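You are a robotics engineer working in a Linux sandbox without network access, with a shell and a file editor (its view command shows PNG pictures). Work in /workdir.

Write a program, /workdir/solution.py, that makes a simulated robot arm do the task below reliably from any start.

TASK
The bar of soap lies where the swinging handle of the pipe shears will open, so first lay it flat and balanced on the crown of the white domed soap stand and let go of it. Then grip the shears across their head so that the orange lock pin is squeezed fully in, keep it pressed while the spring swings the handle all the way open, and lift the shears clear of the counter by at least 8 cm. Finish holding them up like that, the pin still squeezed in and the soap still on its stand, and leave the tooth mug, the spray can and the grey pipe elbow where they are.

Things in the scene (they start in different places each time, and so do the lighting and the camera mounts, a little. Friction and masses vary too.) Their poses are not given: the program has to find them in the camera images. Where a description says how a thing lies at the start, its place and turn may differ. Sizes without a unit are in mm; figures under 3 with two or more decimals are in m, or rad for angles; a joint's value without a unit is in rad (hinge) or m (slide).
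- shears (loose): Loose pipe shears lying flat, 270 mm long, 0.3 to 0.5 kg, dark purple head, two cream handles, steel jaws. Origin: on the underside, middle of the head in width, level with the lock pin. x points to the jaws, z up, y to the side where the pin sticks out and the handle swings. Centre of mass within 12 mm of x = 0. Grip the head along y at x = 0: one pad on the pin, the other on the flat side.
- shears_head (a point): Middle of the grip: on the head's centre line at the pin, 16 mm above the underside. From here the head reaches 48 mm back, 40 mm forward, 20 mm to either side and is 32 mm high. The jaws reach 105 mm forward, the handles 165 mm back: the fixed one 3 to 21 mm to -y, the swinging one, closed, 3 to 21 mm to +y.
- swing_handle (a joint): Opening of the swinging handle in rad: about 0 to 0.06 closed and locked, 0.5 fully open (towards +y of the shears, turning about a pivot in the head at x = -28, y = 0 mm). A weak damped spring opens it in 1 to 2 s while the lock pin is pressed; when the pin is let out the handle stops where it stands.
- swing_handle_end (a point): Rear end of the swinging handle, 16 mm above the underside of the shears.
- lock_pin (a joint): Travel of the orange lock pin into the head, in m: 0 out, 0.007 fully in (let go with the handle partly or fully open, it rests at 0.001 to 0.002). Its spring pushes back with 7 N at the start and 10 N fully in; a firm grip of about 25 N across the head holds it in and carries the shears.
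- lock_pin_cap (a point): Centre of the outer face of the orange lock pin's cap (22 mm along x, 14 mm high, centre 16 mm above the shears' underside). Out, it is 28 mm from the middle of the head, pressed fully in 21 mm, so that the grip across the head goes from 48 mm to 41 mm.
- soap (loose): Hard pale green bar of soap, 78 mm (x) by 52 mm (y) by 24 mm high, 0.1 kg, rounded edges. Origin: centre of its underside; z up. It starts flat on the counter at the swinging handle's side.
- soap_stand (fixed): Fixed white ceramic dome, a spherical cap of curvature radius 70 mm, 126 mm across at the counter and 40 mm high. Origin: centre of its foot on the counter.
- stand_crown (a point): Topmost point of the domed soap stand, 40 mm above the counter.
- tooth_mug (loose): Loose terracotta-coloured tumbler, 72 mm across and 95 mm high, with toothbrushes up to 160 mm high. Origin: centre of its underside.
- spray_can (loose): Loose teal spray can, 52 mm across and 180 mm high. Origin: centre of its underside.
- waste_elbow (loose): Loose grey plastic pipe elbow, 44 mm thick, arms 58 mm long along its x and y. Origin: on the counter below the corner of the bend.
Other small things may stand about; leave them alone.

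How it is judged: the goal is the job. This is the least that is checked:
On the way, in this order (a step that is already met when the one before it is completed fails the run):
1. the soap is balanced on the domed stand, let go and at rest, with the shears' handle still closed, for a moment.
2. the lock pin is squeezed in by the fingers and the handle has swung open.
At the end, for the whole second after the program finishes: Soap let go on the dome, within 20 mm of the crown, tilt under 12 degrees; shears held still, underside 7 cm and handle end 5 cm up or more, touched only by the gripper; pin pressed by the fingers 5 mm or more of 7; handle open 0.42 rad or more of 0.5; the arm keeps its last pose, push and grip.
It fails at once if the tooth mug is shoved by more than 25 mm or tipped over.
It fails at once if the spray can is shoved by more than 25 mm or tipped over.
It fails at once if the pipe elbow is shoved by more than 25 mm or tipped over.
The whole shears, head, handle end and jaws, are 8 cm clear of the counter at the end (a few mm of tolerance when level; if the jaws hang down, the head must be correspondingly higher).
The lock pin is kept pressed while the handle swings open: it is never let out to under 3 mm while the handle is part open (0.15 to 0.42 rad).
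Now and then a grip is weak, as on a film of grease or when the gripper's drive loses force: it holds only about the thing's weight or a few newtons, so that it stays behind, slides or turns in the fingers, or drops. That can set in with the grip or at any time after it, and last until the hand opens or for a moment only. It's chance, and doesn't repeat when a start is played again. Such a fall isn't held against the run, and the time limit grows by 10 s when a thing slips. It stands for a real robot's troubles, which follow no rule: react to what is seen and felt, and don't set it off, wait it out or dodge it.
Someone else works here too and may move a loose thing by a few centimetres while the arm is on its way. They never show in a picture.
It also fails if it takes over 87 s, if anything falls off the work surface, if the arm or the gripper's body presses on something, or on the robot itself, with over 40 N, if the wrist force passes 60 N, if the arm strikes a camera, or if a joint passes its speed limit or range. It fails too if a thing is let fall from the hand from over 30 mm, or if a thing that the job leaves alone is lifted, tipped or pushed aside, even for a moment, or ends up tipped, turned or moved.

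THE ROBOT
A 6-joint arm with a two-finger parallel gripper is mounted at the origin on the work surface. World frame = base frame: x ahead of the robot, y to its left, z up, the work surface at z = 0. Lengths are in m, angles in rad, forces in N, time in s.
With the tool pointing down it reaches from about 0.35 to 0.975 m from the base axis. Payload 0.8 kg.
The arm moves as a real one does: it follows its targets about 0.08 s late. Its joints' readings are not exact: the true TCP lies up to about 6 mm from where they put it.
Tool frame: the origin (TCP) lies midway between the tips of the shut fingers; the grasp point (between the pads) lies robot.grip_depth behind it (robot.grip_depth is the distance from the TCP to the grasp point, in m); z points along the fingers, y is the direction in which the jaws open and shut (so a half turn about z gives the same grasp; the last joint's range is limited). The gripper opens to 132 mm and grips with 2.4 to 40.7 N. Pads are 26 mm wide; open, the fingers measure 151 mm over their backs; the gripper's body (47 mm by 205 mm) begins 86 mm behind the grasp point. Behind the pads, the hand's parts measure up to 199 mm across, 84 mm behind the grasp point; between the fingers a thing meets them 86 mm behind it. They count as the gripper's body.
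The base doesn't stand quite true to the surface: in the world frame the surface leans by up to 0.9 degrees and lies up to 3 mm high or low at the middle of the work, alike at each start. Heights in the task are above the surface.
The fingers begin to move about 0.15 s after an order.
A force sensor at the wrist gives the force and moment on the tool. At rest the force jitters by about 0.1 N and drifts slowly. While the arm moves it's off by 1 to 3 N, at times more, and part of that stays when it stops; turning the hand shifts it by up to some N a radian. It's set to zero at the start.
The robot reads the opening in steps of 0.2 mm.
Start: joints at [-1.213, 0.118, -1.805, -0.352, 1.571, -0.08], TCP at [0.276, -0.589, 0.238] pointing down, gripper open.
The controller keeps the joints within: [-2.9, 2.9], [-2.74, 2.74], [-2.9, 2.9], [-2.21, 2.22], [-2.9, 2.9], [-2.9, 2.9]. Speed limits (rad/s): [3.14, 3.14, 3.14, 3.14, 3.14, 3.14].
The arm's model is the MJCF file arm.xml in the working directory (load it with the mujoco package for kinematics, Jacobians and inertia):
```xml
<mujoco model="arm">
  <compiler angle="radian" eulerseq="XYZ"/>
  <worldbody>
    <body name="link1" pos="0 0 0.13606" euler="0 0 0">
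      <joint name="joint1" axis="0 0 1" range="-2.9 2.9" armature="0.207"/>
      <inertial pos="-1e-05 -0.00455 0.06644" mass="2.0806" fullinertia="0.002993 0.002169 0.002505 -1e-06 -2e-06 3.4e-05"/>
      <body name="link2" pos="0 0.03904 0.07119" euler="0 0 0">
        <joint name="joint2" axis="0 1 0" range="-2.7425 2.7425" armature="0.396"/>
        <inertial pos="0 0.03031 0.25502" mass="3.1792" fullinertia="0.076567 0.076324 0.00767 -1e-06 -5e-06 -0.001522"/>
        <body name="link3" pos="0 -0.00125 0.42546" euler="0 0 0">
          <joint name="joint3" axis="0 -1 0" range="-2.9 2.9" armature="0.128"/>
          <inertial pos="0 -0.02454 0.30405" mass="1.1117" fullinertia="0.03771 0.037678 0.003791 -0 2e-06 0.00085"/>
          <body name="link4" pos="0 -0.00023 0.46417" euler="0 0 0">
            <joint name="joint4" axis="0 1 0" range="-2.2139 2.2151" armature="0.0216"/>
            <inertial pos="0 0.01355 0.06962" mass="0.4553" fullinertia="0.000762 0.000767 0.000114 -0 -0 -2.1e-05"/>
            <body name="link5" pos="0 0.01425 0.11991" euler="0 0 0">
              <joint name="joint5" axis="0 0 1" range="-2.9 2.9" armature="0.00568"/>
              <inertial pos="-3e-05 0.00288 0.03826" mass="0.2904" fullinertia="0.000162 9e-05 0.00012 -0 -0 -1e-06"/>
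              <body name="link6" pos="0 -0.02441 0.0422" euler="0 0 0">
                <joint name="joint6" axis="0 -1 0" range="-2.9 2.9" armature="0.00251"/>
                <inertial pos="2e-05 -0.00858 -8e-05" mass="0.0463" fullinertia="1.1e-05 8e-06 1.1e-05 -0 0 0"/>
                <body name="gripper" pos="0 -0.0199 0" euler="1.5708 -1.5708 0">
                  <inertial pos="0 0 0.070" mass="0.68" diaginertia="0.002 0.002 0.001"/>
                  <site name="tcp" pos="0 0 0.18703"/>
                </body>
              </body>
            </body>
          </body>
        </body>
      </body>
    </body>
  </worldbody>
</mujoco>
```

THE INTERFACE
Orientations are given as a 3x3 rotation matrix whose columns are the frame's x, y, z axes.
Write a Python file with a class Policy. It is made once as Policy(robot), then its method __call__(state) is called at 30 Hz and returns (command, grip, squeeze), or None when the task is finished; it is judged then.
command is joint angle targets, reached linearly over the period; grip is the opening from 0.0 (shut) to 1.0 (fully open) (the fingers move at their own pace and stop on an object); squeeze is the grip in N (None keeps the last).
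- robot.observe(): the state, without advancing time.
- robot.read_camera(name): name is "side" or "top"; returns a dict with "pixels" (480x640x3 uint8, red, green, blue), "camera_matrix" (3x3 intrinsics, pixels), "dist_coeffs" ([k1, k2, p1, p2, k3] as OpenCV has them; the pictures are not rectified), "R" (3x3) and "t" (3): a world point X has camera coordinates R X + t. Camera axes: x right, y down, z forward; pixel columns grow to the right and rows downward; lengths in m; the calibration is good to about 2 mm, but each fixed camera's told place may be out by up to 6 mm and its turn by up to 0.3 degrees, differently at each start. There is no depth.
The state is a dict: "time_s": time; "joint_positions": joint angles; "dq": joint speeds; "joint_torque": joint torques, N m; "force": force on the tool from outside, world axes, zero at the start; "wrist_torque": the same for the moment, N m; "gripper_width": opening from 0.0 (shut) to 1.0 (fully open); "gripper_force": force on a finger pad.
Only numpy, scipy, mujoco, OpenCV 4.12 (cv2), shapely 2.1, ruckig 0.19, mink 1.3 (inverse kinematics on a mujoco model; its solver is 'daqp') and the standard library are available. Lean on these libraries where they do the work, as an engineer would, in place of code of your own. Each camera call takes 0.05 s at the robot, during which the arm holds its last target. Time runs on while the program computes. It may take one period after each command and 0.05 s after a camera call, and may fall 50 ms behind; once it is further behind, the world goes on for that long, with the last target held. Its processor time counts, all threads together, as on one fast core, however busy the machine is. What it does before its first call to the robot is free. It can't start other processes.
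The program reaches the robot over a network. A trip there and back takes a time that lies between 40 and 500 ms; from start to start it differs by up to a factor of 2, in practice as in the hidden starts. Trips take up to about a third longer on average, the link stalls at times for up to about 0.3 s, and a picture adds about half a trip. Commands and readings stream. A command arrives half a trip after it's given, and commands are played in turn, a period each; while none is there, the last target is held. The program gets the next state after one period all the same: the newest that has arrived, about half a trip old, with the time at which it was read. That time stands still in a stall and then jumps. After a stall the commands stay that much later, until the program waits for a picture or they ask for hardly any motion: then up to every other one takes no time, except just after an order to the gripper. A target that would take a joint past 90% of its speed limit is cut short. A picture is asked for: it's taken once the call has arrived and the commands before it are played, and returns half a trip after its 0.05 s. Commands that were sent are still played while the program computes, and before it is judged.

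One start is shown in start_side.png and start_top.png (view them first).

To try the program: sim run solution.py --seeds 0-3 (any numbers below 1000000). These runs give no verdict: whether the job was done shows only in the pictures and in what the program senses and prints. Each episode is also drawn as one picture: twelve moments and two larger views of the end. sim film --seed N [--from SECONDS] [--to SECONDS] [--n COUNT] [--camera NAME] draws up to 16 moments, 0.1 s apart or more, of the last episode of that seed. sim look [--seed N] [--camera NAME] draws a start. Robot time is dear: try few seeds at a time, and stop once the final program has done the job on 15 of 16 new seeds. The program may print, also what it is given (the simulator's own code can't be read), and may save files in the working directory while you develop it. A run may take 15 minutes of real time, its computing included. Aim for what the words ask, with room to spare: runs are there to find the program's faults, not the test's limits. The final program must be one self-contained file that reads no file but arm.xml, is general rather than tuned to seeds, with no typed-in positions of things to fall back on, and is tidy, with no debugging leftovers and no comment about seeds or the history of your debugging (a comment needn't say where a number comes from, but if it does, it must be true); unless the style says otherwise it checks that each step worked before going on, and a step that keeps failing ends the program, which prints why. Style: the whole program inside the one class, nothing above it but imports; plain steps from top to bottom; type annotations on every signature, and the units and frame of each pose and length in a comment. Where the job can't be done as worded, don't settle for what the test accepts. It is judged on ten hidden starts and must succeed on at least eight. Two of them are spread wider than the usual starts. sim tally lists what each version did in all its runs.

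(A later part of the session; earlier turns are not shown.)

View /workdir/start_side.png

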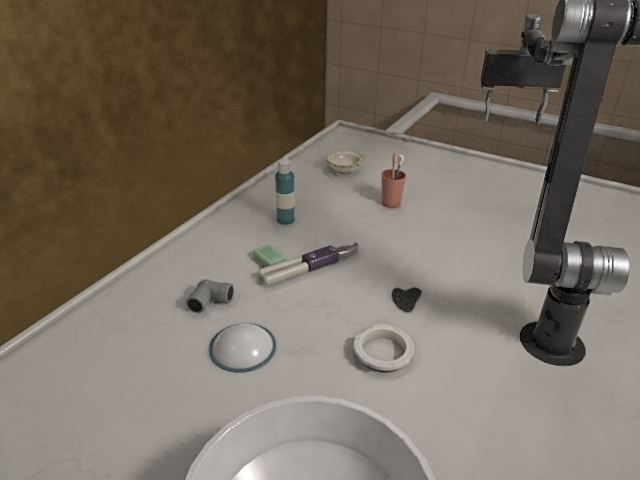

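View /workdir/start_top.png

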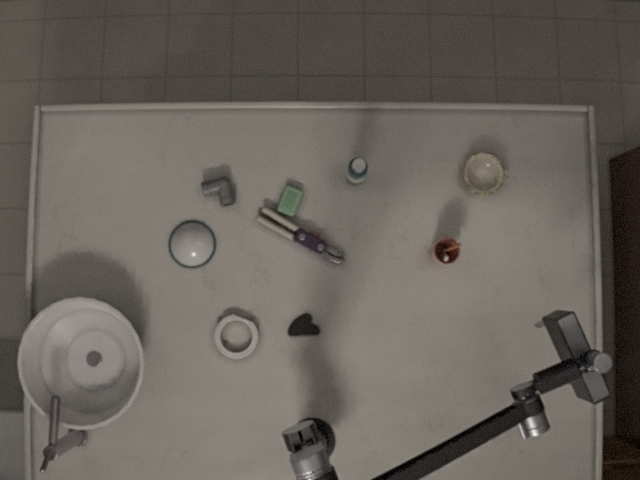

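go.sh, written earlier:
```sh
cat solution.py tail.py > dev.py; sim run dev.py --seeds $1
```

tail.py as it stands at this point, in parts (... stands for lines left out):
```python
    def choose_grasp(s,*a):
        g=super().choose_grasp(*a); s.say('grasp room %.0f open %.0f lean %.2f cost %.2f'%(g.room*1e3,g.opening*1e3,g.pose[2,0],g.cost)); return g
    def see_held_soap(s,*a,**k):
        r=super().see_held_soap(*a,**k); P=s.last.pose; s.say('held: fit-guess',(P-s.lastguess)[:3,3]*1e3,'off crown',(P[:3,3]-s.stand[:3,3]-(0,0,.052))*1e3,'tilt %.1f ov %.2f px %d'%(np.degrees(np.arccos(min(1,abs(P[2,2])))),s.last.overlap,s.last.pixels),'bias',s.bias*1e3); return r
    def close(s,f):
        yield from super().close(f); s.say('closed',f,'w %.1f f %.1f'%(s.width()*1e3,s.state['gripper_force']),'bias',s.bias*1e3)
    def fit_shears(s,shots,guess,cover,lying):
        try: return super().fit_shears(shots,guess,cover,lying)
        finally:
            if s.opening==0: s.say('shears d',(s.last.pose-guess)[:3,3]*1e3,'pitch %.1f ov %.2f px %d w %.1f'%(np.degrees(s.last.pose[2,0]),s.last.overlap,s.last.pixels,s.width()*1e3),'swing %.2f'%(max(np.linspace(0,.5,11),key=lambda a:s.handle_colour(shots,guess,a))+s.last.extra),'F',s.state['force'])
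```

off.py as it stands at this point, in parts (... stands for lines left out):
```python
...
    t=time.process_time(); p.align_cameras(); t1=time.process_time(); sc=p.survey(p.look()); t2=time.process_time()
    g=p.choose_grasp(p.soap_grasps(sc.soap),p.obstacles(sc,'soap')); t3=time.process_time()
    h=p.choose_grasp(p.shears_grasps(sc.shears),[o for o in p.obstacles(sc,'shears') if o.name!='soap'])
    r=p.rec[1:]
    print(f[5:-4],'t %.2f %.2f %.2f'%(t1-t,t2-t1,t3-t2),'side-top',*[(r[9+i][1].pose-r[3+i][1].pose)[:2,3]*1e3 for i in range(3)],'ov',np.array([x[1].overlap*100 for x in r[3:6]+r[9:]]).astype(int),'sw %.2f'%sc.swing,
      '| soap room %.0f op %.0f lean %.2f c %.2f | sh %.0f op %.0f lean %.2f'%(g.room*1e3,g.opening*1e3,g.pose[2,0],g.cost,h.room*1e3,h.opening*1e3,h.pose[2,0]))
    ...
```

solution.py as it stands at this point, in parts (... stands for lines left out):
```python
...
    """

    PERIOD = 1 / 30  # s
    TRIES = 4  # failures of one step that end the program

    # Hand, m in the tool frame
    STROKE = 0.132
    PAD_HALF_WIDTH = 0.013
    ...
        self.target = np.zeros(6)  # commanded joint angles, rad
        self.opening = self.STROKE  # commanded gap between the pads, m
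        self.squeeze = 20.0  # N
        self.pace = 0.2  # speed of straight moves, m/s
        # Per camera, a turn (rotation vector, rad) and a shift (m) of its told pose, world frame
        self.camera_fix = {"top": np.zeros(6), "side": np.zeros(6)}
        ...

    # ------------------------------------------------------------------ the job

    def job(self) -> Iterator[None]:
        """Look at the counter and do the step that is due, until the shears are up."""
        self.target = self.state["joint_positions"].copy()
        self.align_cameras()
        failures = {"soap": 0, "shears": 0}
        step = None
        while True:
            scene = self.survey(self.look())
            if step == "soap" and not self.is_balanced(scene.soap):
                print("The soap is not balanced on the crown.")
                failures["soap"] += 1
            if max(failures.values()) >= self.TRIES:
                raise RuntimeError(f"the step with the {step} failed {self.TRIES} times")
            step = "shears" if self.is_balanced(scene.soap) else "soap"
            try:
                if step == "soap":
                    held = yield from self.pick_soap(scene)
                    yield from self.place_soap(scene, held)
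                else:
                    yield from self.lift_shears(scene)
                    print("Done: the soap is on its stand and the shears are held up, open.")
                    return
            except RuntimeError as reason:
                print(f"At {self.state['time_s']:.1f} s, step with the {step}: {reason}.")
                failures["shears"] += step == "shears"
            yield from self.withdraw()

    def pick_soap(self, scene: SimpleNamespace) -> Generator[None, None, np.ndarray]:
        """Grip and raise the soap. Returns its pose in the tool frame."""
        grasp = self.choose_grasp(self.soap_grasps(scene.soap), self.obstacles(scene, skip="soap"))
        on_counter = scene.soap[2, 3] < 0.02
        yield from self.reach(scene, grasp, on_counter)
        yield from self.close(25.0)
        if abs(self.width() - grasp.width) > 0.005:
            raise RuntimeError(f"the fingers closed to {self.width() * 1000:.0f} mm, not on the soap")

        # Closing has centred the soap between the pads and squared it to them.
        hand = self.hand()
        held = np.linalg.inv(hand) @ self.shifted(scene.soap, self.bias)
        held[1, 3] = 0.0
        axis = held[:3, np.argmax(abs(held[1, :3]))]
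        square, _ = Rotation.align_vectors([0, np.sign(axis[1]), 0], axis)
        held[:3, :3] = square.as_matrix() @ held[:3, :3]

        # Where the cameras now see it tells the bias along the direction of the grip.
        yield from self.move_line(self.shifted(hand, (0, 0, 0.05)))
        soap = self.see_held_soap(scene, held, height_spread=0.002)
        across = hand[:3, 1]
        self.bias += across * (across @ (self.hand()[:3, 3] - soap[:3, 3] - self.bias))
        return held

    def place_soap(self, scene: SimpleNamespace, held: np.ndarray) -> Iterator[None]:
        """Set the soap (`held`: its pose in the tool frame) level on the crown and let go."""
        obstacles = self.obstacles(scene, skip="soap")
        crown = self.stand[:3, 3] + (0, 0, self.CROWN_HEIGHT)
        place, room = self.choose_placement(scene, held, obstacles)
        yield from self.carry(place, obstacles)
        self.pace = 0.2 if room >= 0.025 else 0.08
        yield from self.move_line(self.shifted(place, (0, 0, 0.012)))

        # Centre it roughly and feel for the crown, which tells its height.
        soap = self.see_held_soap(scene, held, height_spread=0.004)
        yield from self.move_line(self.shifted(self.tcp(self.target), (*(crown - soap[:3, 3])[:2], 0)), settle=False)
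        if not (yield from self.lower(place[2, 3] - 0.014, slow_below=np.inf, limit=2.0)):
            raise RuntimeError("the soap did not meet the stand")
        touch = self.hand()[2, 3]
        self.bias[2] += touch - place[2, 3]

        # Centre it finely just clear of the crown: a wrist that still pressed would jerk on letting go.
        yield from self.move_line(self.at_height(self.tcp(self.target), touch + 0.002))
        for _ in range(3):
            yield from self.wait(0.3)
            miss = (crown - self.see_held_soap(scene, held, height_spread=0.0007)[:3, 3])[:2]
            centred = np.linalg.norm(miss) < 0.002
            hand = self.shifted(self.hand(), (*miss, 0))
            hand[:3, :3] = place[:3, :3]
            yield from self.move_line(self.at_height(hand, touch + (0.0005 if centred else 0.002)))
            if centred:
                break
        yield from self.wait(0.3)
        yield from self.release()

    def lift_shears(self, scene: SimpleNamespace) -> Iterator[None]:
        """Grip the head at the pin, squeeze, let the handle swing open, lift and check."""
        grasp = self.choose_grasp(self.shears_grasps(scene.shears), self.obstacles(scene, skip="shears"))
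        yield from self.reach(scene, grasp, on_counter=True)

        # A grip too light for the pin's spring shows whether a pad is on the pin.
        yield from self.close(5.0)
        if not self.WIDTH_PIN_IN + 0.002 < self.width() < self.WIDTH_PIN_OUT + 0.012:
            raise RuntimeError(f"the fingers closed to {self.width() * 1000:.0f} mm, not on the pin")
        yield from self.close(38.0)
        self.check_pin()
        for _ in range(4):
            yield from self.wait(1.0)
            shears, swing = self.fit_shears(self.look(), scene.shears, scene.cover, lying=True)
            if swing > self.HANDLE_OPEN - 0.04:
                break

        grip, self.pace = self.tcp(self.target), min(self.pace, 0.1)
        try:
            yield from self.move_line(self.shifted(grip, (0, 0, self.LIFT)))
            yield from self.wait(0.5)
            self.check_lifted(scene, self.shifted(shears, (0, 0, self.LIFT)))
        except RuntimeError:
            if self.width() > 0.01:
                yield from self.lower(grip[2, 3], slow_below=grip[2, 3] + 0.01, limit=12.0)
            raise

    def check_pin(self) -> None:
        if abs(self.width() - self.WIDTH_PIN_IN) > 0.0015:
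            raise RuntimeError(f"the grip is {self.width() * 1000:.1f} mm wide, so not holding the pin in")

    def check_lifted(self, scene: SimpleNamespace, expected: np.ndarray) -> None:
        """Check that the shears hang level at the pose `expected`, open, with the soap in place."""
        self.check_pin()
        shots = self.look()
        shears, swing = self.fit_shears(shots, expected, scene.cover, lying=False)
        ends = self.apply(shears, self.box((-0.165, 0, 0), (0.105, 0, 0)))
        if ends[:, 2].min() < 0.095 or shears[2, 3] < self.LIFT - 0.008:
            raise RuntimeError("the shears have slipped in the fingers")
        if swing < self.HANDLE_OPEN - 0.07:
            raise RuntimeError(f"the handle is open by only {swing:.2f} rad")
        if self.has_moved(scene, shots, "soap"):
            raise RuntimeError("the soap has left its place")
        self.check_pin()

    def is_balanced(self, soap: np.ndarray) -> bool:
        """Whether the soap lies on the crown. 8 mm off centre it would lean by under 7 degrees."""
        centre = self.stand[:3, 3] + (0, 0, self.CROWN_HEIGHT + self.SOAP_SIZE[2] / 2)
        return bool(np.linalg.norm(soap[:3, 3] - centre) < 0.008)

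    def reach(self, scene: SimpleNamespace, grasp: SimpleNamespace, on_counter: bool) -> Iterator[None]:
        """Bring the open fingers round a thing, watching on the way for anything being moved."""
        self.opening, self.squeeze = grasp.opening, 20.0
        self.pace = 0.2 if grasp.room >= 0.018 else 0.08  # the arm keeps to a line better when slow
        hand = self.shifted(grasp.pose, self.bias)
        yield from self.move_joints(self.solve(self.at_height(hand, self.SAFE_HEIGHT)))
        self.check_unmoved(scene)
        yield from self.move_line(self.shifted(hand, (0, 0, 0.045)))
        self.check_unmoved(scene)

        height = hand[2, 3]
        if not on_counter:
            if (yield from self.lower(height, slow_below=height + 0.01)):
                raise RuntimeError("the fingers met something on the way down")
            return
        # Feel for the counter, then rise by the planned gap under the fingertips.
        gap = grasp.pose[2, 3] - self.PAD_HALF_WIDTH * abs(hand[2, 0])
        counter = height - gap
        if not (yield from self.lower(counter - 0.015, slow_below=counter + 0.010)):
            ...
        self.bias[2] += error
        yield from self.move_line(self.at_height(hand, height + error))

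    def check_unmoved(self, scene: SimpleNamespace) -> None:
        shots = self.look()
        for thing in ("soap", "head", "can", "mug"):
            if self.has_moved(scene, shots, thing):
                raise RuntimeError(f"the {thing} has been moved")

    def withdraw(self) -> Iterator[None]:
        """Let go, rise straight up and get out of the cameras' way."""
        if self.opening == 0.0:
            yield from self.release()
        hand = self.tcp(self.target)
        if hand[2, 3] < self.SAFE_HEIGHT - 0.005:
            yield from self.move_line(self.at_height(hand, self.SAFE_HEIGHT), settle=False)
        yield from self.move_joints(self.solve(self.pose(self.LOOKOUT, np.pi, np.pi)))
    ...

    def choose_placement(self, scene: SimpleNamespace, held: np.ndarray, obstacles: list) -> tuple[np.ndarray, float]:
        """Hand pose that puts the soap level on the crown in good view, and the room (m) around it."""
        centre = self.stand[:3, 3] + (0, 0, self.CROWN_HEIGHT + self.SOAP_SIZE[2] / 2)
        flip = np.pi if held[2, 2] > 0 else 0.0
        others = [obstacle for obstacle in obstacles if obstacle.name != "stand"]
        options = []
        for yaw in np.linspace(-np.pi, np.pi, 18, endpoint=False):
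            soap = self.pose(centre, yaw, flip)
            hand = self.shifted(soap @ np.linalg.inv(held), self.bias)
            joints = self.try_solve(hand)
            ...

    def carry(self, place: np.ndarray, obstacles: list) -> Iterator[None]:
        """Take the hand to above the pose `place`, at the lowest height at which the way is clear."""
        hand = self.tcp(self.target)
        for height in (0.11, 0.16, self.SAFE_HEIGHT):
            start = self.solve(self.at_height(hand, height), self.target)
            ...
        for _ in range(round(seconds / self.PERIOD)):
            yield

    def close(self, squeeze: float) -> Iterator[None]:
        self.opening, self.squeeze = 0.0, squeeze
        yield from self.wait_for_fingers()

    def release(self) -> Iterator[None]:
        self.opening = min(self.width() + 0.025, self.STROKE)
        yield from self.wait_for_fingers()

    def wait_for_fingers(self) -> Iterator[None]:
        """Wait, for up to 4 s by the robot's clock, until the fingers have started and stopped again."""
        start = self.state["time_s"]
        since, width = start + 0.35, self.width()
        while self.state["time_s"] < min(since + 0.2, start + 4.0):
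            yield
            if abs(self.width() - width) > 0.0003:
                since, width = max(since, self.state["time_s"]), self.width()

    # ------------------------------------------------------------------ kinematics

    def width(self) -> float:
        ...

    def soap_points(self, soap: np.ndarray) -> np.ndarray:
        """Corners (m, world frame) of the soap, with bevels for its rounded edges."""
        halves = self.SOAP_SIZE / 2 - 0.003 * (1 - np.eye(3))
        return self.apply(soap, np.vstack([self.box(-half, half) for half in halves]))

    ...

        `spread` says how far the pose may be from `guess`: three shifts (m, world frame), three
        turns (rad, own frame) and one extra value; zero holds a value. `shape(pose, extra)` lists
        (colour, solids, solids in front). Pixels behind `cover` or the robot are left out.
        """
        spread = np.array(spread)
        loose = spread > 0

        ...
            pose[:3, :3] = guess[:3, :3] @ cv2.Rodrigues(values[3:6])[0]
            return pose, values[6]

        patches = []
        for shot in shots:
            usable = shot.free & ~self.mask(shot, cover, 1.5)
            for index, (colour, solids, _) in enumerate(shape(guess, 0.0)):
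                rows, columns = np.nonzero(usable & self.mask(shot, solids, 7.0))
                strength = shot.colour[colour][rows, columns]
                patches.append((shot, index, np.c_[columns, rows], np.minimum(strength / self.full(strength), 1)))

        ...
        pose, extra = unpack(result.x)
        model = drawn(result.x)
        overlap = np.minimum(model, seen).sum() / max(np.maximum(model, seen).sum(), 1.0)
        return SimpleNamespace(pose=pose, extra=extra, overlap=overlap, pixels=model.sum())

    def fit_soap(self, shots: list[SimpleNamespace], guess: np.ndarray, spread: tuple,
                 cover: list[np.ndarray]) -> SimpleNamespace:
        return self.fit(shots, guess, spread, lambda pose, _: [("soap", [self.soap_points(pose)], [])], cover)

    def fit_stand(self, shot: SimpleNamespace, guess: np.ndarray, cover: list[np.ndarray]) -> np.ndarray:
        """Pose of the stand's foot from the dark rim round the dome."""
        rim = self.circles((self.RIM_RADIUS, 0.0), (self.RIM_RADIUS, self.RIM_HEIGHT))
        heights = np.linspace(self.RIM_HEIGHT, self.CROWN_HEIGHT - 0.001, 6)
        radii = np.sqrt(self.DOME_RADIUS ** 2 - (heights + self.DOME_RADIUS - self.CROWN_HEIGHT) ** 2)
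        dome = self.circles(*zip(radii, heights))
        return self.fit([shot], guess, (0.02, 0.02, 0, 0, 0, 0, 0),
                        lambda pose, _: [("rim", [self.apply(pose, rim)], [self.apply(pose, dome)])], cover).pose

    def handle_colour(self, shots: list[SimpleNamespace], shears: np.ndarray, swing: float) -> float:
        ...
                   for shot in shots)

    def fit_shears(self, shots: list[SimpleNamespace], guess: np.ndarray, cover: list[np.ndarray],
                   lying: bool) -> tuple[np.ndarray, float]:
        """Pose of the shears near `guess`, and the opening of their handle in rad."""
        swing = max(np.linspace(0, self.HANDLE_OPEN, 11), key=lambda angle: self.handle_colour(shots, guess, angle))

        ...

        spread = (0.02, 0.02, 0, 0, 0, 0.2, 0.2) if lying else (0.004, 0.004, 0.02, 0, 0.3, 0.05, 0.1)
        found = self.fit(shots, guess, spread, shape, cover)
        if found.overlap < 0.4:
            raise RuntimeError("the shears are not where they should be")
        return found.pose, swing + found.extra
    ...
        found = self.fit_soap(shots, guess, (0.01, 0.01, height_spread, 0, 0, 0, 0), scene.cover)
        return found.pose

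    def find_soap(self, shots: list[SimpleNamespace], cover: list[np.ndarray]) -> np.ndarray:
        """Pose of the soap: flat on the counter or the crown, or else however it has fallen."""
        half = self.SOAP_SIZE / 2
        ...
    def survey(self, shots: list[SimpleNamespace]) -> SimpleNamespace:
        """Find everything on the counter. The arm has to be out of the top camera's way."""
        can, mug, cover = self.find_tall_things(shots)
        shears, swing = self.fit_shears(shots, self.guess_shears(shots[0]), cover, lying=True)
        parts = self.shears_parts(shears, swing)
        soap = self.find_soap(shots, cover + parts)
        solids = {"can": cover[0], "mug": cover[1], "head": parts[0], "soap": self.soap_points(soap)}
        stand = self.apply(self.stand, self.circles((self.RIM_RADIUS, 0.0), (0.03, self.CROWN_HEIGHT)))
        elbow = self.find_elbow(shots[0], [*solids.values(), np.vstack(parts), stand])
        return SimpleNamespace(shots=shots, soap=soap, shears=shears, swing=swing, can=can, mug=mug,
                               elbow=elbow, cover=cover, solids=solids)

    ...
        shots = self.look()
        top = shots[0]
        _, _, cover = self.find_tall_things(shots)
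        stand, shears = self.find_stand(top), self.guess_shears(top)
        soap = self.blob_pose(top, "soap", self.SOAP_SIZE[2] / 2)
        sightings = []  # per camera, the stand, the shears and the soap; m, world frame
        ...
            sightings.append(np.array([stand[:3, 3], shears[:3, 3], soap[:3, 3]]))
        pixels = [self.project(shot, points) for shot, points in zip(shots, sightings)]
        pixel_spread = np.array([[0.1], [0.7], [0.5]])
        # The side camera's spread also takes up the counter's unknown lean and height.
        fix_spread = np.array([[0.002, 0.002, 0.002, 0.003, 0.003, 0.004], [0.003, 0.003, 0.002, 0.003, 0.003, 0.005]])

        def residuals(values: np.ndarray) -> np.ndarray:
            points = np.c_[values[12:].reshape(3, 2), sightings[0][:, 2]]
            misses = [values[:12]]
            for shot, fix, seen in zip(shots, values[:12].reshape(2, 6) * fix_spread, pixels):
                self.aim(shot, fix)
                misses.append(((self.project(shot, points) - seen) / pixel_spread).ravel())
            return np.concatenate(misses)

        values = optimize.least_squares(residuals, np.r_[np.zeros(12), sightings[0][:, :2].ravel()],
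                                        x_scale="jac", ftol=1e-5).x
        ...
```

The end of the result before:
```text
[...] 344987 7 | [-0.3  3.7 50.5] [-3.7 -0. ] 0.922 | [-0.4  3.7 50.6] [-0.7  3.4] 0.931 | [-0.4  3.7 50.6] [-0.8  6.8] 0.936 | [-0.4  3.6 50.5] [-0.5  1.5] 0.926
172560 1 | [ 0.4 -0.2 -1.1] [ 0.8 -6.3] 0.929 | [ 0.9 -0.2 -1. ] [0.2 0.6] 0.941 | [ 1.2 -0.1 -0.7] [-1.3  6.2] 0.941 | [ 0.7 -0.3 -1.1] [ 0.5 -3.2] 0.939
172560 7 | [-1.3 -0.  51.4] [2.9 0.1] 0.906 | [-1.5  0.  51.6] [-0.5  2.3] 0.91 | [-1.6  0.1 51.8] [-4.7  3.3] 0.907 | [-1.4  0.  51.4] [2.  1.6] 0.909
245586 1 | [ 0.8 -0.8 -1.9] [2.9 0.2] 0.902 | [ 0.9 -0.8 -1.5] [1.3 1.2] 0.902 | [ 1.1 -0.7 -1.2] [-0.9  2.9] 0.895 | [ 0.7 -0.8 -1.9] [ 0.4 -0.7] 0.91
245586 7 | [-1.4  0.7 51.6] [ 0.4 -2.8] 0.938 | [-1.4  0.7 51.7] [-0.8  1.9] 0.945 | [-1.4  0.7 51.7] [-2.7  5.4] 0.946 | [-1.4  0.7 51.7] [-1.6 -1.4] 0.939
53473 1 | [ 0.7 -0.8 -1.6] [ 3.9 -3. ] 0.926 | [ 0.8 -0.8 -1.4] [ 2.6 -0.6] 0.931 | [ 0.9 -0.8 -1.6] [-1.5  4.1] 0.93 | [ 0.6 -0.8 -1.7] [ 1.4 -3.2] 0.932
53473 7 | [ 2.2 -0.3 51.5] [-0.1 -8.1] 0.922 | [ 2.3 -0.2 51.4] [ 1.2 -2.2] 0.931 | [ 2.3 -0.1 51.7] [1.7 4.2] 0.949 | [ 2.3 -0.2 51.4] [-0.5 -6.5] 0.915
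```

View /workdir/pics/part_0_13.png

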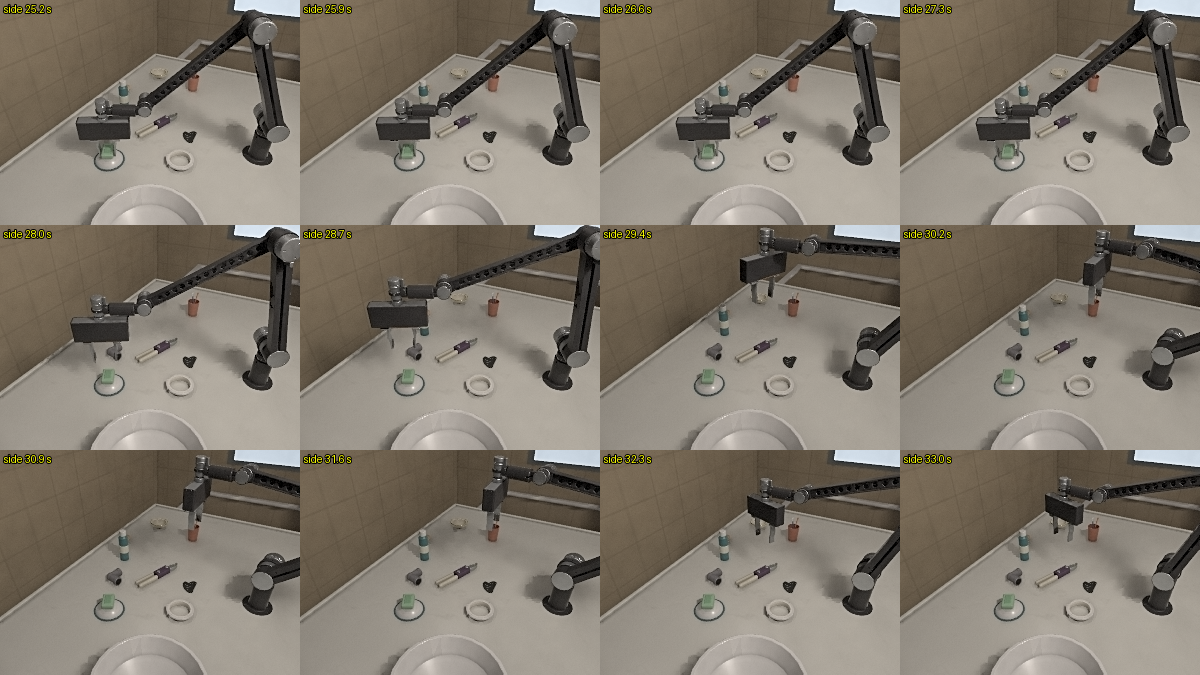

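```bash
cd /workdir; python - <<'E'
s=open('solution.py').read()
def rep(a,b):
    global s
    assert s.count(a)==1,(s.count(a),a); s=s.replace(a,b)
def between(a,b,new):
    global s
    i=s.index(a); j=s.index(b,i); s=s[:i]+new+s[j:]
rep("self.SOAP_SIZE / 2 - 0.003 *","self.SOAP_SIZE / 2 - 0.005 *")
rep('''    TRIES = 4  # failures of one step that end the program
''','''    TRIES = 4  # failures of one step that end the program
    LAST_REGRIP = 66.0  # s; after this there is no time to put the shears down and start over
''')
rep('''        self.pace = 0.2  # speed''','''        self.release_opening = self.STROKE  # gap that frees the thing in the hand, m
        self.release_height = 0.0  # TCP height at which the thing in the hand is supported, m
        self.pace = 0.2  # speed''')
between('    def job(','    def is_balanced','''    def job(self) -> Iterator[None]:
        """Look at the counter and do the step that is due, until the shears are up."""
        self.target = self.state["joint_positions"].copy()
        self.align_cameras()
        tries = {"soap": 0, "shears": 0}
        while True:
            scene = self.survey(self.look())
            step = "shears" if self.is_balanced(scene.soap) else "soap"
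            if tries[step] == self.TRIES:
                raise RuntimeError(f"the step with the {step} failed {self.TRIES} times")
            tries[step] += 1
            try:
                if step == "soap":
                    held = yield from self.pick_soap(scene)
                    yield from self.place_soap(scene, held)
                else:
                    yield from self.lift_shears(scene)
                    print("Done: the soap is on its stand and the shears are held up, open.")
                    return
            except RuntimeError as reason:
                print(f"At {self.state['time_s']:.1f} s, step with the {step}: {reason}.")
                if step == "shears" and self.pin_is_in() and self.state["time_s"] > self.LAST_REGRIP:
                    raise RuntimeError("there is no time to grip the shears again") from reason
                yield from self.put_down()
            yield from self.withdraw()

    def pick_soap(self, scene: SimpleNamespace) -> Generator[None, None, np.ndarray]:
        """Grip and raise the soap. Returns its pose in the tool frame."""
        grasp = self.choose_grasp(self.soap_grasps(scene.soap), self.obstacles(scene, skip="soap"))
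        yield from self.reach(scene, grasp, on_counter=scene.soap[2, 3] < 0.02)
        yield from self.close(25.0)
        if abs(self.width() - grasp.width) > 0.005:
            raise RuntimeError(f"the fingers closed to {self.width() * 1000:.0f} mm, not on the soap")

        # Closing has centred the soap between the pads and squared it to them.
        hand = self.tcp(self.target)
        held = np.linalg.inv(hand) @ self.shifted(scene.soap, self.bias)
        held[1, 3] = 0.0
        axis = held[:3, np.argmax(abs(held[1, :3]))]
        square, _ = Rotation.align_vectors([0, np.sign(axis[1]), 0], axis)
        held[:3, :3] = square.as_matrix() @ held[:3, :3]

        # Where the cameras now see it tells the bias along the direction of the grip.
        yield from self.move_line(self.shifted(hand, (0, 0, 0.05)))
        soap = self.see_held_soap(scene, held)
        across = hand[:3, 1]
        self.bias += across * (across @ (self.hand()[:3, 3] - soap[:3, 3] - self.bias))
        return held

    def place_soap(self, scene: SimpleNamespace, held: np.ndarray) -> Iterator[None]:
        """Set the soap (`held`: its pose in the tool frame) level on the crown and let go."""
        obstacles = self.obstacles(scene, skip="soap")
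        goal = self.soap_goal()

        # Bring it over the stand; if it has turned in the fingers, lean the hand to make it level.
        for _ in range(3):
            place, room = self.choose_placement(scene, held, obstacles)
            yield from self.carry(place, obstacles)
            self.pace = 0.2 if room >= 0.025 else 0.08
            self.release_height, self.release_opening = place[2, 3], self.width() + 0.025
            yield from self.move_line(self.shifted(place, (0, 0, 0.02)))
            soap = self.see_held_soap(scene, held)
            if abs(soap[2, 2]) > np.cos(0.17):
                break
            print("The soap has turned in the fingers.")
            held = np.linalg.inv(self.hand()) @ self.shifted(soap, self.bias)
        else:
            raise RuntimeError("the soap keeps turning in the fingers")

        # Centre it roughly and feel for the crown, which tells its height.
        miss = goal - soap[:3, 3]
        expected = self.hand()[2, 3] + miss[2]
        yield from self.move_line(self.shifted(self.tcp(self.target), (*miss[:2], 0)), settle=False)
        if not (yield from self.lower(expected - 0.012, slow_below=expected + 0.006, limit=2.5)):
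            raise RuntimeError("the soap did not meet the stand")
        touch = self.release_height = self.hand()[2, 3]

        # Centre it finely just clear of the crown: a wrist that still pressed would jerk on letting go.
        yield from self.move_line(self.at_height(self.tcp(self.target), touch + 0.002))
        level = self.hand() @ held
        for _ in range(3):
            yield from self.wait(0.3)
            shots = self.look()
            level[:3, 3] = goal + (0, 0, self.hand()[2, 3] - touch)
            found = self.fit_soap(shots, level, (0.01, 0.01, 0.0007, 0, 0, 0, 0), scene.cover)
            if found.overlap < 0.6:
                raise RuntimeError("the soap is not over the crown")
            miss = goal - found.pose[:3, 3]
            centred = np.linalg.norm(miss[:2]) < 0.002
            place[:3, 3] = (*(self.hand()[:2, 3] + miss[:2]), touch + (0.0005 if centred else 0.002))
            yield from self.move_line(place)
            if centred:
                break
        yield from self.wait(0.3)
        yield from self.move_fingers(self.release_opening)

    def lift_shears(self, scene: SimpleNamespace) -> Iterator[None]:
        """Grip the head at the pin, squeeze, let the handle swing open, lift and check."""
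        grasp = self.choose_grasp(self.shears_grasps(scene.shears), self.obstacles(scene, skip="shears"))
        yield from self.reach(scene, grasp, on_counter=True)

        # A grip too light for the pin's spring shows whether a pad is on the pin.
        yield from self.close(5.0)
        if not self.WIDTH_PIN_IN + 0.002 < self.width() < self.WIDTH_PIN_OUT + 0.012:
            raise RuntimeError(f"the fingers closed to {self.width() * 1000:.0f} mm, not on the pin")

        # Squeeze, and give the spring time to open the handle.
        yield from self.close(38.0)
        for _ in range(4):
            yield from self.wait(1.0)
            lying = self.fit_shears(self.look(), scene.shears, scene.cover, lying=True)
            if lying.swing > self.HANDLE_OPEN - 0.04:
                break
        if not self.pin_is_in():
            raise RuntimeError(f"the grip is {self.width() * 1000:.1f} mm wide, so the pin is not in")

        # Lift, and look twice to see that they hang still.
        self.pace = min(self.pace, 0.1)
        yield from self.move_line(self.shifted(self.tcp(self.target), (0, 0, self.LIFT)))
        expected = self.shifted(lying.pose, (0, 0, self.LIFT))
        yield from self.wait(0.4)
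        ends = self.check_lifted(scene, expected)
        yield from self.wait(0.5)
        if (ends - self.check_lifted(scene, expected))[:, 2].max() > 0.004:
            raise RuntimeError("the shears are sliding in the fingers")

    def check_lifted(self, scene: SimpleNamespace, expected: np.ndarray) -> np.ndarray:
        """Check the shears against the pose `expected`. Returns their two ends (m, world frame)."""
        shots = self.look()
        if not self.pin_is_in():
            raise RuntimeError(f"the grip is {self.width() * 1000:.1f} mm wide, so the pin is not held in")
        shears = self.fit_shears(shots, expected, scene.cover, lying=False)
        ends = self.apply(shears.pose, np.array([[-0.165, 0, 0], [0.105, 0, 0]]))
        if shears.overlap < 0.5 or ends[:, 2].min() < 0.095 or shears.pose[2, 3] < expected[2, 3] - 0.010:
            raise RuntimeError("the shears have slipped in the fingers")
        if shears.swing < self.HANDLE_OPEN - 0.06:
            raise RuntimeError(f"the handle is open by only {shears.swing:.2f} rad")
        if self.has_moved(scene, shots, "soap"):
            raise RuntimeError("the soap has left its place")
        return ends

    def pin_is_in(self) -> bool:
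        return abs(self.width() - self.WIDTH_PIN_IN) < 0.0013

    def soap_goal(self) -> np.ndarray:
        """Centre (m, world frame) of a soap that lies on the crown."""
        return self.stand[:3, 3] + (0, 0, self.CROWN_HEIGHT + self.SOAP_SIZE[2] / 2)

''')
rep('''        centre = self.stand[:3, 3] + (0, 0, self.CROWN_HEIGHT + self.SOAP_SIZE[2] / 2)
        return bool(np.linalg.norm(soap[:3, 3] - centre) < 0.008)''','''        return bool(np.linalg.norm(soap[:3, 3] - self.soap_goal()) < 0.008)''')
rep('''        centre = self.stand[:3, 3] + (0, 0, self.CROWN_HEIGHT + self.SOAP_SIZE[2] / 2)
        flip''','''        flip''')
rep("self.pose(centre, yaw, flip)","self.pose(self.soap_goal(), yaw, flip)")
between('        height = hand[2, 3]\n        if not on_counter','    def check_unmoved','''        if on_counter:
            # Feel for the counter, then rise by the planned gap under the fingertips.
            gap = grasp.pose[2, 3] - self.PAD_HALF_WIDTH * abs(hand[2, 0])
            counter = hand[2, 3] - gap
            if not (yield from self.lower(counter - 0.015, slow_below=counter + 0.010)):
                raise RuntimeError("the fingers did not find the counter")
            error = self.hand()[2, 3] - counter
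            if error > 0.014:
                raise RuntimeError("the fingers met something on the way down")
            self.bias[2] += error
            hand[2, 3] += error
            yield from self.move_line(hand)
        elif (yield from self.lower(hand[2, 3], slow_below=hand[2, 3] + 0.010)):
            raise RuntimeError("the fingers met something on the way down")
        self.check_unmoved(scene)
        self.release_height, self.release_opening = hand[2, 3], grasp.opening

''')
between('    def withdraw','        hand = self.tcp(self.target)\n        if hand[2, 3] <','''    def put_down(self) -> Iterator[None]:
        """Set down whatever is in the hand, straight below, and open the fingers."""
        if self.opening > 0:
            return
        if self.width() > 0.01:
            yield from self.lower(self.release_height, slow_below=self.release_height + 0.008, limit=12.0)
        yield from self.move_fingers(self.release_opening)

    def withdraw(self) -> Iterator[None]:
        """Rise straight up and get out of the cameras' way."""
''')
between('    def close(','    # ------------------------------------------------------------------ kinematics','''    def close(self, squeeze: float) -> Iterator[None]:
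        self.squeeze = squeeze
        yield from self.move_fingers(0.0)

    def move_fingers(self, opening: float) -> Iterator[None]:
        """Order the gap `opening` (m) and wait until the fingers have moved and stopped, or will not move."""
        self.opening = min(opening, self.STROKE)
        width, until = self.width(), self.state["time_s"] + 1.5
        while self.state["time_s"] < until:
            yield
            if abs(self.width() - width) > 0.0007:
                width, until = self.width(), self.state["time_s"] + 0.25

''')
# fit
rep('''        patches = []
        for shot in shots:''','''        patches, wanted = [], 0
        for shot in shots:''')
rep('''                rows, columns = np.nonzero(usable & self.mask(shot, solids, 7.0))
''','''                region = self.mask(shot, solids, 7.0)
                rows, columns = np.nonzero(region & usable)
                wanted += np.count_nonzero(region)
''')
rep("pixels=model.sum())","in_view=len(seen) / max(wanted, 1))")
rep('''Pixels behind `cover` or the robot are left out.
''','''Pixels behind `cover` or the robot are left out.
        Returns the pose, the extra value, the overlap (0..1) of outline and colour, and the share in view.
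''')
rep('''    def fit_stand(self, shot: SimpleNamespace, guess: np.ndarray, cover: list[np.ndarray]) -> np.ndarray:
        """Pose of the stand's foot from the dark rim round the dome."""''','''    def fit_stand(self, shot: SimpleNamespace, guess: np.ndarray, cover: list[np.ndarray]) -> SimpleNamespace:
        """Fit the pose of the stand's foot to the dark rim round the dome."""''')
rep("[self.apply(pose, dome)])], cover).pose","[self.apply(pose, dome)])], cover)")
rep('''lying: bool) -> tuple[np.ndarray, float]:
        """Pose of the shears near `guess`, and the opening of their handle in rad."""''','''lying: bool) -> SimpleNamespace:
        """Fit the pose of the shears near `guess`, and the opening of their handle (`swing`, rad)."""''')
between('        if found.overlap < 0.4:','    def find_soap','''        found.swing = swing + found.extra
        return found

    def see_held_soap(self, scene: SimpleNamespace, held: np.ndarray) -> np.ndarray:
        """Pose of the soap in the hand by the cameras; `held` is its expected pose in the tool frame."""
        shots = self.look()
        if self.width() < self.SOAP_SIZE[1] - 0.005:
            raise RuntimeError("the soap has slipped out of the fingers")
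        grip_axis = np.eye(3)[np.argmax(abs(held[1, :3]))]  # soap frame; it can only turn about this
        fits = []
        for turn in (0.0, 0.6, -0.6, 1.2, -1.2):
            guess = self.shifted(self.hand() @ held, -self.bias)
            guess[:3, :3] = guess[:3, :3] @ Rotation.from_rotvec(turn * grip_axis).as_matrix()
            fits.append(self.fit_soap(shots, guess, (0.01, 0.01, 0.004, *(0.1 * grip_axis), 0), scene.cover))
            if fits[0].overlap > 0.85:
                break
        found = max(fits, key=lambda fit: fit.overlap + 0.03 * (fit is fits[0]))
        if found.overlap < 0.6:
            raise RuntimeError("the soap is not to be seen in the fingers")
        return found.pose

''')
rep('''        shears, swing = self.fit_shears(shots, self.guess_shears(shots[0]), cover, lying=True)
        parts = self.shears_parts(shears, swing)
''','''        shears = self.fit_shears(shots, self.guess_shears(shots[0]), cover, lying=True)
        if shears.overlap < 0.4:
            raise RuntimeError("the shears are not to be seen lying flat")
        parts = self.shears_parts(shears.pose, shears.swing)
''')
rep("shears=shears, swing=swing,","shears=shears.pose, swing=shears.swing,")
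between('        stand, shears = self.find_stand(top)','        # The side camera','''        poses = [self.find_stand(top), self.guess_shears(top), self.blob_pose(top, "soap", self.SOAP_SIZE[2] / 2)]
        places, pixels, weights = [], [], []  # per camera, of these three things
        for shot in shots:
            for _ in range(2):  # the second round starts from the first one's result
                stand = self.fit_stand(shot, poses[0], cover)
                shears = self.fit_shears([shot], poses[1], cover, lying=True)
                hidden = cover + self.shears_parts(shears.pose, shears.swing)
                soap = self.fit_soap([shot], poses[2], (0.02, 0.02, 0, 0, 0, 0.2, 0), hidden)
                poses = [stand.pose, shears.pose, soap.pose]
            places.append(np.array([pose[:3, 3] for pose in poses]))  # m, world frame
            pixels.append(self.project(shot, places[-1]))
            weights.append(np.array([[10 * stand.in_view ** 4], [1.5 * shears.in_view ** 2], [3 * soap.in_view ** 2]]))
''')
s=s.replace("sightings[0]","places[0]")
rep("for shot, fix, seen in zip(shots, values[:12].reshape(2, 6) * fix_spread, pixels):","for shot, fix, seen, weight in zip(shots, values[:12].reshape(2, 6) * fix_spread, pixels, weights):")
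rep("- seen) / pixel_spread)","- seen) * weight)")
open('solution.py','w').write(s)
t=open('tail.py').read()
t=t.replace("px %d","view %.2f").replace("s.last.pixels","s.last.in_view")
t=t.replace("    def close(s,f):","""    def fit_soap(s,shots,guess,spread,cover):
        r=super().fit_soap(shots,guess,spread,cover)
        if spread[2]==.0007: s.say('fine',(r.pose[:3,3]-s.soap_goal())*1e3,'ov %.2f'%r.overlap)
        return r
    def close(s,f):""")
open('tail.py','w').write(t)
t=open('off.py').read()
t=t.replace("    r=p.rec[1:]","""    sw=shapely.union_all([shapely.MultiPoint(p.shears_parts(sc.shears,a)[2][:,:2]).convex_hull for a in np.linspace(0,.5,8)]); print('sweep %.0f'%(1e3*min(sw.distance(o.footprint) for o in p.obstacles(sc,'shears') if o.name!='soap')),end=' ')
    r=p.rec[1:]""")
open('off.py','w').write(t)
E
OMP_NUM_THREADS=1 OPENBLAS_NUM_THREADS=1 python off.py | sed 's/side-top.*ov//' | cut -c1-110; sh go.sh 20-23
```

```text
sweep 137 p00 t 0.41 0.51 0.01  [50 75 92 50 80 94 69 77 93] sw 0.04 | soap room 20 op 92 lean -0.00 c 0.00 | 
sweep 54 p01 t 0.48 0.64 0.13  [50 67 90 57 78 94 68 69 89] sw 0.00 | soap room 20 op 92 lean 0.56 c 0.18 | sh
sweep 108 q125739 t 0.47 0.60 0.01  [49 66 93 62 78 95 63 71 93] sw 0.01 | soap room 20 op 92 lean -0.00 c 0.0
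sweep 107 q157198 t 0.49 0.59 0.01  [49 70 84 57 70 92 66 69 89] sw 0.09 | soap room 20 op 92 lean -0.00 c 0.0
sweep 86 q16562 t 0.46 0.54 0.02  [49 76 88 56 72 93 69 74 91] sw 0.05 | soap room 20 op 92 lean -0.00 c 0.00 
sweep 26 q172560 t 0.52 0.60 1.14  [51 72 92 63 83 95 63 77 93] sw 0.00 | soap room 11 op 68 lean -0.56 c 0.27
sweep 42 q245586 t 0.42 0.54 1.13  [50 73 89 62 83 94 74 77 89] sw 0.03 | soap room 17 op 82 lean -0.39 c 0.30
sweep 65 q272374 t 0.49 0.54 0.68  [51 74 90 49 81 94 58 77 92] sw 0.01 | soap room 14 op 82 lean 0.39 c 0.12 
sweep 42 q277708 t 0.59 0.57 1.00  [49 67 92 55 75 94 58 70 91] sw 0.01 | soap room 13 op 74 lean 0.56 c 0.27 
sweep 124 q302805 t 0.52 0.63 0.01  [52 66 89 53 80 95 64 72 90] sw -0.00 | soap room 20 op 92 lean -0.00 c 0.
sweep 56 q323541 t 0.47 0.52 0.50  [50 75 90 54 83 96 61 79 92] sw -0.00 | soap room 18 op 92 lean -0.20 c 0.2
sweep 70 q414522 t 0.49 0.47 0.05  [52 73 92 50 82 95 57 77 93] sw 0.01 | soap room 20 op 92 lean 0.39 c 0.12 
sweep 70 q43757 t 0.52 0.56 0.01  [50 69 89 55 78 94 61 71 91] sw 0.00 | soap room 20 op 92 lean -0.00 c 0.00 
sweep 98 q45533 t 0.48 0.58 0.01  [50 71 89 63 83 95 69 77 91] sw -0.00 | soap room 20 op 92 lean -0.00 c 0.00
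sweep 45 q53473 t 0.51 0.65 1.06  [50 64 90 63 84 95 68 73 91] sw 0.00 | soap room 14 op 74 lean -0.00 c 0.09 
sweep 127 q58474 t 0.49 0.53 0.01  [51 74 87 62 79 96 70 76 90] sw 0.01 | soap room 20 op 92 lean -0.00 c 0.00
sweep 90 q65275 t 0.45 0.67 0.02  [50 66 90 61 81 94 71 71 91] sw 0.04 | soap room 20 op 92 lean -0.00 c 0.00 
sweep 102 q89635 t 0.49 0.59 0.01  [51 71 89 51 83 94 71 77 90] sw -0.01 | soap room 20 op 92 lean -0.00 c 0.0
seed 20: ran (62.3 s, 3.61 s of it while the program computed)
  peaks (forces smoothed over 0.04 s; joint_speed as a share of its limit): {'wrist_N': 12.06, 'joint_speed': 0.73}
  printed:
    1.1 survey soap-crown [ -40.4 -177.5  -40. ] tilt 0.0 ov 0.92 swing -0.01 shears [432.1  22.9]
    1.1 grasp room 20 open 92 lean -0.00 cost 0.00
    12.1 closed 25.0 w 51.8 f 7.5 bias [0.  0.  6.5]
    At 13.4 s, step with the soap: the soap has slipped out of the fingers.
    17.9 survey soap-crown [ -39.8 -180.2  -40. ] tilt 0.0 ov 0.92 swing -0.01 shears [432.5  22.6]
    17.9 grasp room 20 open 92 lean -0.00 cost 0.00
    28.3 closed 25.0 w 52.7 f 24.4 bias [0.  0.  6.3]
    29.7 held: fit-guess [ 3.  -0.7  0.5] off crown [ -37.1 -180.7   10.5] tilt 0.8 ov 0.89 view 0.30 bias [0.  0.  6.3]
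    33.3 held: fit-guess [ 0.5  1.1 -0.1] off crown [ 0.7  1.3 20. ] tilt 2.2 ov 0.94 view 0.51 bias [-0.3  1.3  6.3]
    38.5 fine [-2.1 -1.1 -0.1] ov 0.94
    39.5 fine [-0.2  0.1  2. ] ov 0.94
    45.4 survey soap-crown [ 0.6 -0.1 -0.5] tilt 1.3 ov 0.93 swing 0.02 shears [432.4  22.7]
    45.4 grasp room 20 open 88 lean -0.00 cost 0.00
    55.5 closed 5.0 w 47.9 f 5.0 bias [-0.3  1.3  6.1]
    55.9 closed 38.0 w 40.5 f 38.0 bias [-0.3  1.3  6.1]
    57.2 shears d [ 5.1 -0.   0. ] pitch 0.0 ov 0.76 view 0.75 w 40.5 swing 0.50 F [ 0.4  0.1 -1.4]
    59.8 shears d [ 1.3 -1.7 -1.7] pitch -1.6 ov 0.80 view 0.75 w 40.5 swing 0.50 F [ 0.3  0.1 -3.8]
    60.8 shears d [ 1.4 -1.5 -1.8] pitch -1.6 ov 0.80 view 0.75 w 40.5 swing 0.50 F [ 0.5  0.1 -3.9]
    Done: the soap is on its stand and the shears are held up, open.
    60.8 end key 397349
seed 21: ran (44.78 s, 2.99 s of it while the program computed)
  peaks (forces smoothed over 0.04 s; joint_speed as a share of its limit): {'wrist_N': 4.91, 'joint_speed': 0.69}
  printed:
    1.1 survey soap-crown [  95.3 -348.2  -40. ] tilt 0.0 ov 0.93 swing -0.03 shears [546.6 -68.6]
    1.1 grasp room 20 open 92 lean -0.00 cost 0.00
    11.6 closed 25.0 w 51.8 f 25.0 bias [0.  0.  4.8]
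    12.8 held: fit-guess [ 6.3 -0.6 -0.8] off crown [ 101.2 -348.6    9. ] tilt 0.1 ov 0.94 view 0.21 bias [0.  0.  4.8]
    16.8 held: fit-guess [-2.  -1.7 -5.8] off crown [-1.6 -1.7 14.6] tilt 3.5 ov 0.93 view 0.50 bias [-3.3 -2.8  4.8]
    20.4 fine [-0.3 -0.1  1.5] ov 0.93
    27.2 survey soap-crown [ 0.1  1.  -0.7] tilt 1.2 ov 0.93 swing -0.01 shears [546.8 -69. ]
    27.2 grasp room 20 open 88 lean -0.00 cost 0.00
    38.2 closed 5.0 w 48.0 f 5.0 bias [-3.3 -2.8  5.1]
    38.5 closed 38.0 w 40.5 f 37.9 bias [-3.3 -2.8  5.1]
    39.8 shears d [ 3.6 -2.9  0. ] pitch 0.0 ov 0.73 view 0.74 w 40.5 swing 0.48 F [-0.1 -0.2 -1. ]
    42.4 shears d [ 0.1 -1.8 -0.7] pitch 0.3 ov 0.74 view 0.64 w 40.5 swing 0.50 F [-0.3  0.1 -3.4]
    43.3 shears d [ 0.6 -2.7 -0.7] pitch 0.4 ov 0.75 view 0.64 w 40.5 swing 0.50 F [-0.4  0.  -3.4]
    Done: the soap is on its stand and the shears are held up, open.
    43.3 end key 386637
seed 22: ran (46.81 s, 2.75 s of it while the program computed)
  peaks (forces smoothed over 0.04 s; joint_speed as a share of its limit): {'wrist_N': 13.14, 'joint_speed': 0.69}
  printed:
    1.0 survey soap-crown [ 75.8 433.6 -40. ] tilt 0.0 ov 0.91 swing 0.03 shears [496.3 -40.3]
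    1.0 grasp room 20 open 92 lean -0.00 cost 0.00
    12.3 closed 25.0 w 51.8 f 25.0 bias [0.  0.  6.1]
    13.6 held: fit-guess [ 0.9 -0.5  1.7] off crown [ 76.7 433.   11.8] tilt 0.9 ov 0.88 view 0.33 bias [0.  0.  6.1]
    18.0 held: fit-guess [-0.6 -6.   0.7] off crown [-0.1 -5.6 20.8] tilt 2.6 ov 0.92 view 0.39 bias [-0.5  0.8  6.1]
    23.2 fine [-1.2  2.7  1.1] ov 0.93
    25.0 fine [-0.6 -0.3  1.7] ov 0.93
    29.7 survey soap-crown [ 0.2 -0.2 -0.3] tilt 5.5 ov 0.90 swing 0.03 shears [496.5 -40.5]
    29.7 grasp room 20 open 88 lean -0.00 cost 0.00
    40.0 closed 5.0 w 48.0 f 5.0 bias [-0.5  0.8  5.4]
    40.4 closed 38.0 w 40.5 f 37.9 bias [-0.5  0.8  5.4]
    41.7 shears d [ 1.  -0.9  0. ] pitch 0.0 ov 0.74 view 0.72 w 40.5 swing 0.49 F [-0.5 -0.   0.9]
    44.4 shears d [ 0.1 -0.4  0.7] pitch -1.3 ov 0.80 view 0.70 w 40.5 swing 0.50 F [-0.2 -0.1 -4. ]
    45.3 shears d [ 0.3 -0.5  0.5] pitch -1.3 ov 0.81 view 0.70 w 40.5 swing 0.50 F [-0.3  0.1 -4. ]
    Done: the soap is on its stand and the shears are held up, open.
    45.3 end key 136691
seed 23: ran (48.53 s, 2.89 s of it while the program computed)
  peaks (forces smoothed over 0.04 s; joint_speed as a share of its limit): {'wrist_N': 8.31, 'joint_speed': 0.71}
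  printed:
    0.9 survey soap-crown [ 50.6 416.7 -40. ] tilt 0.0 ov 0.93 swing -0.00 shears [463.6 -48.6]
    0.9 grasp room 20 open 92 lean -0.00 cost 0.00
    12.2 closed 25.0 w 51.8 f 25.0 bias [0.  0.  5.5]
    13.7 held: fit-guess [-0.3 -1.5  1.6] off crown [ 50.1 415.8  11.6] tilt 3.8 ov 0.94 view 0.30 bias [0.  0.  5.5]
    18.8 held: fit-guess [ 0.9 -5.1 -0.7] off crown [ 0.8 -5.4 19.4] tilt 3.5 ov 0.93 view 0.39 bias [0.5 1.5 5.5]
    24.1 fine [ 0.2  2.8 -0.4] ov 0.90
    25.4 fine [ 0.5 -0.1  1.5] ov 0.91
    30.6 survey soap-crown [ 0.3  0.1 -2.2] tilt 1.9 ov 0.92 swing 0.01 shears [463.5 -48.4]
    30.6 grasp room 20 open 88 lean -0.00 cost 0.00
    41.8 closed 5.0 w 47.9 f 5.0 bias [0.5 1.5 5.6]
    42.2 closed 38.0 w 40.5 f 38.0 bias [0.5 1.5 5.6]
    43.5 shears d [ 4.8 -1.   0. ] pitch 0.0 ov 0.77 view 0.75 w 40.5 swing 0.49 F [-0.2 -0.5 -2. ]
    46.1 shears d [ 1.  -0.4 -1.8] pitch -1.7 ov 0.81 view 0.71 w 40.5 swing 0.50 F [-0.1 -0.5 -4.8]
    47.0 shears d [ 1.1 -0.5 -2.1] pitch -1.8 ov 0.81 view 0.71 w 40.5 swing 0.50 F [-0.3 -0.4 -4.6]
    Done: the soap is on its stand and the shears are held up, open.
    47.0 end key 58981
seed 20 drawn, picture: /workdir/pics/film_28_20.png
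seed 21 drawn, picture: /workdir/pics/film_28_21.png
seed 22 drawn, picture: /workdir/pics/film_28_22.png
seed 23 drawn, picture: /workdir/pics/film_28_23.png
4 run
```

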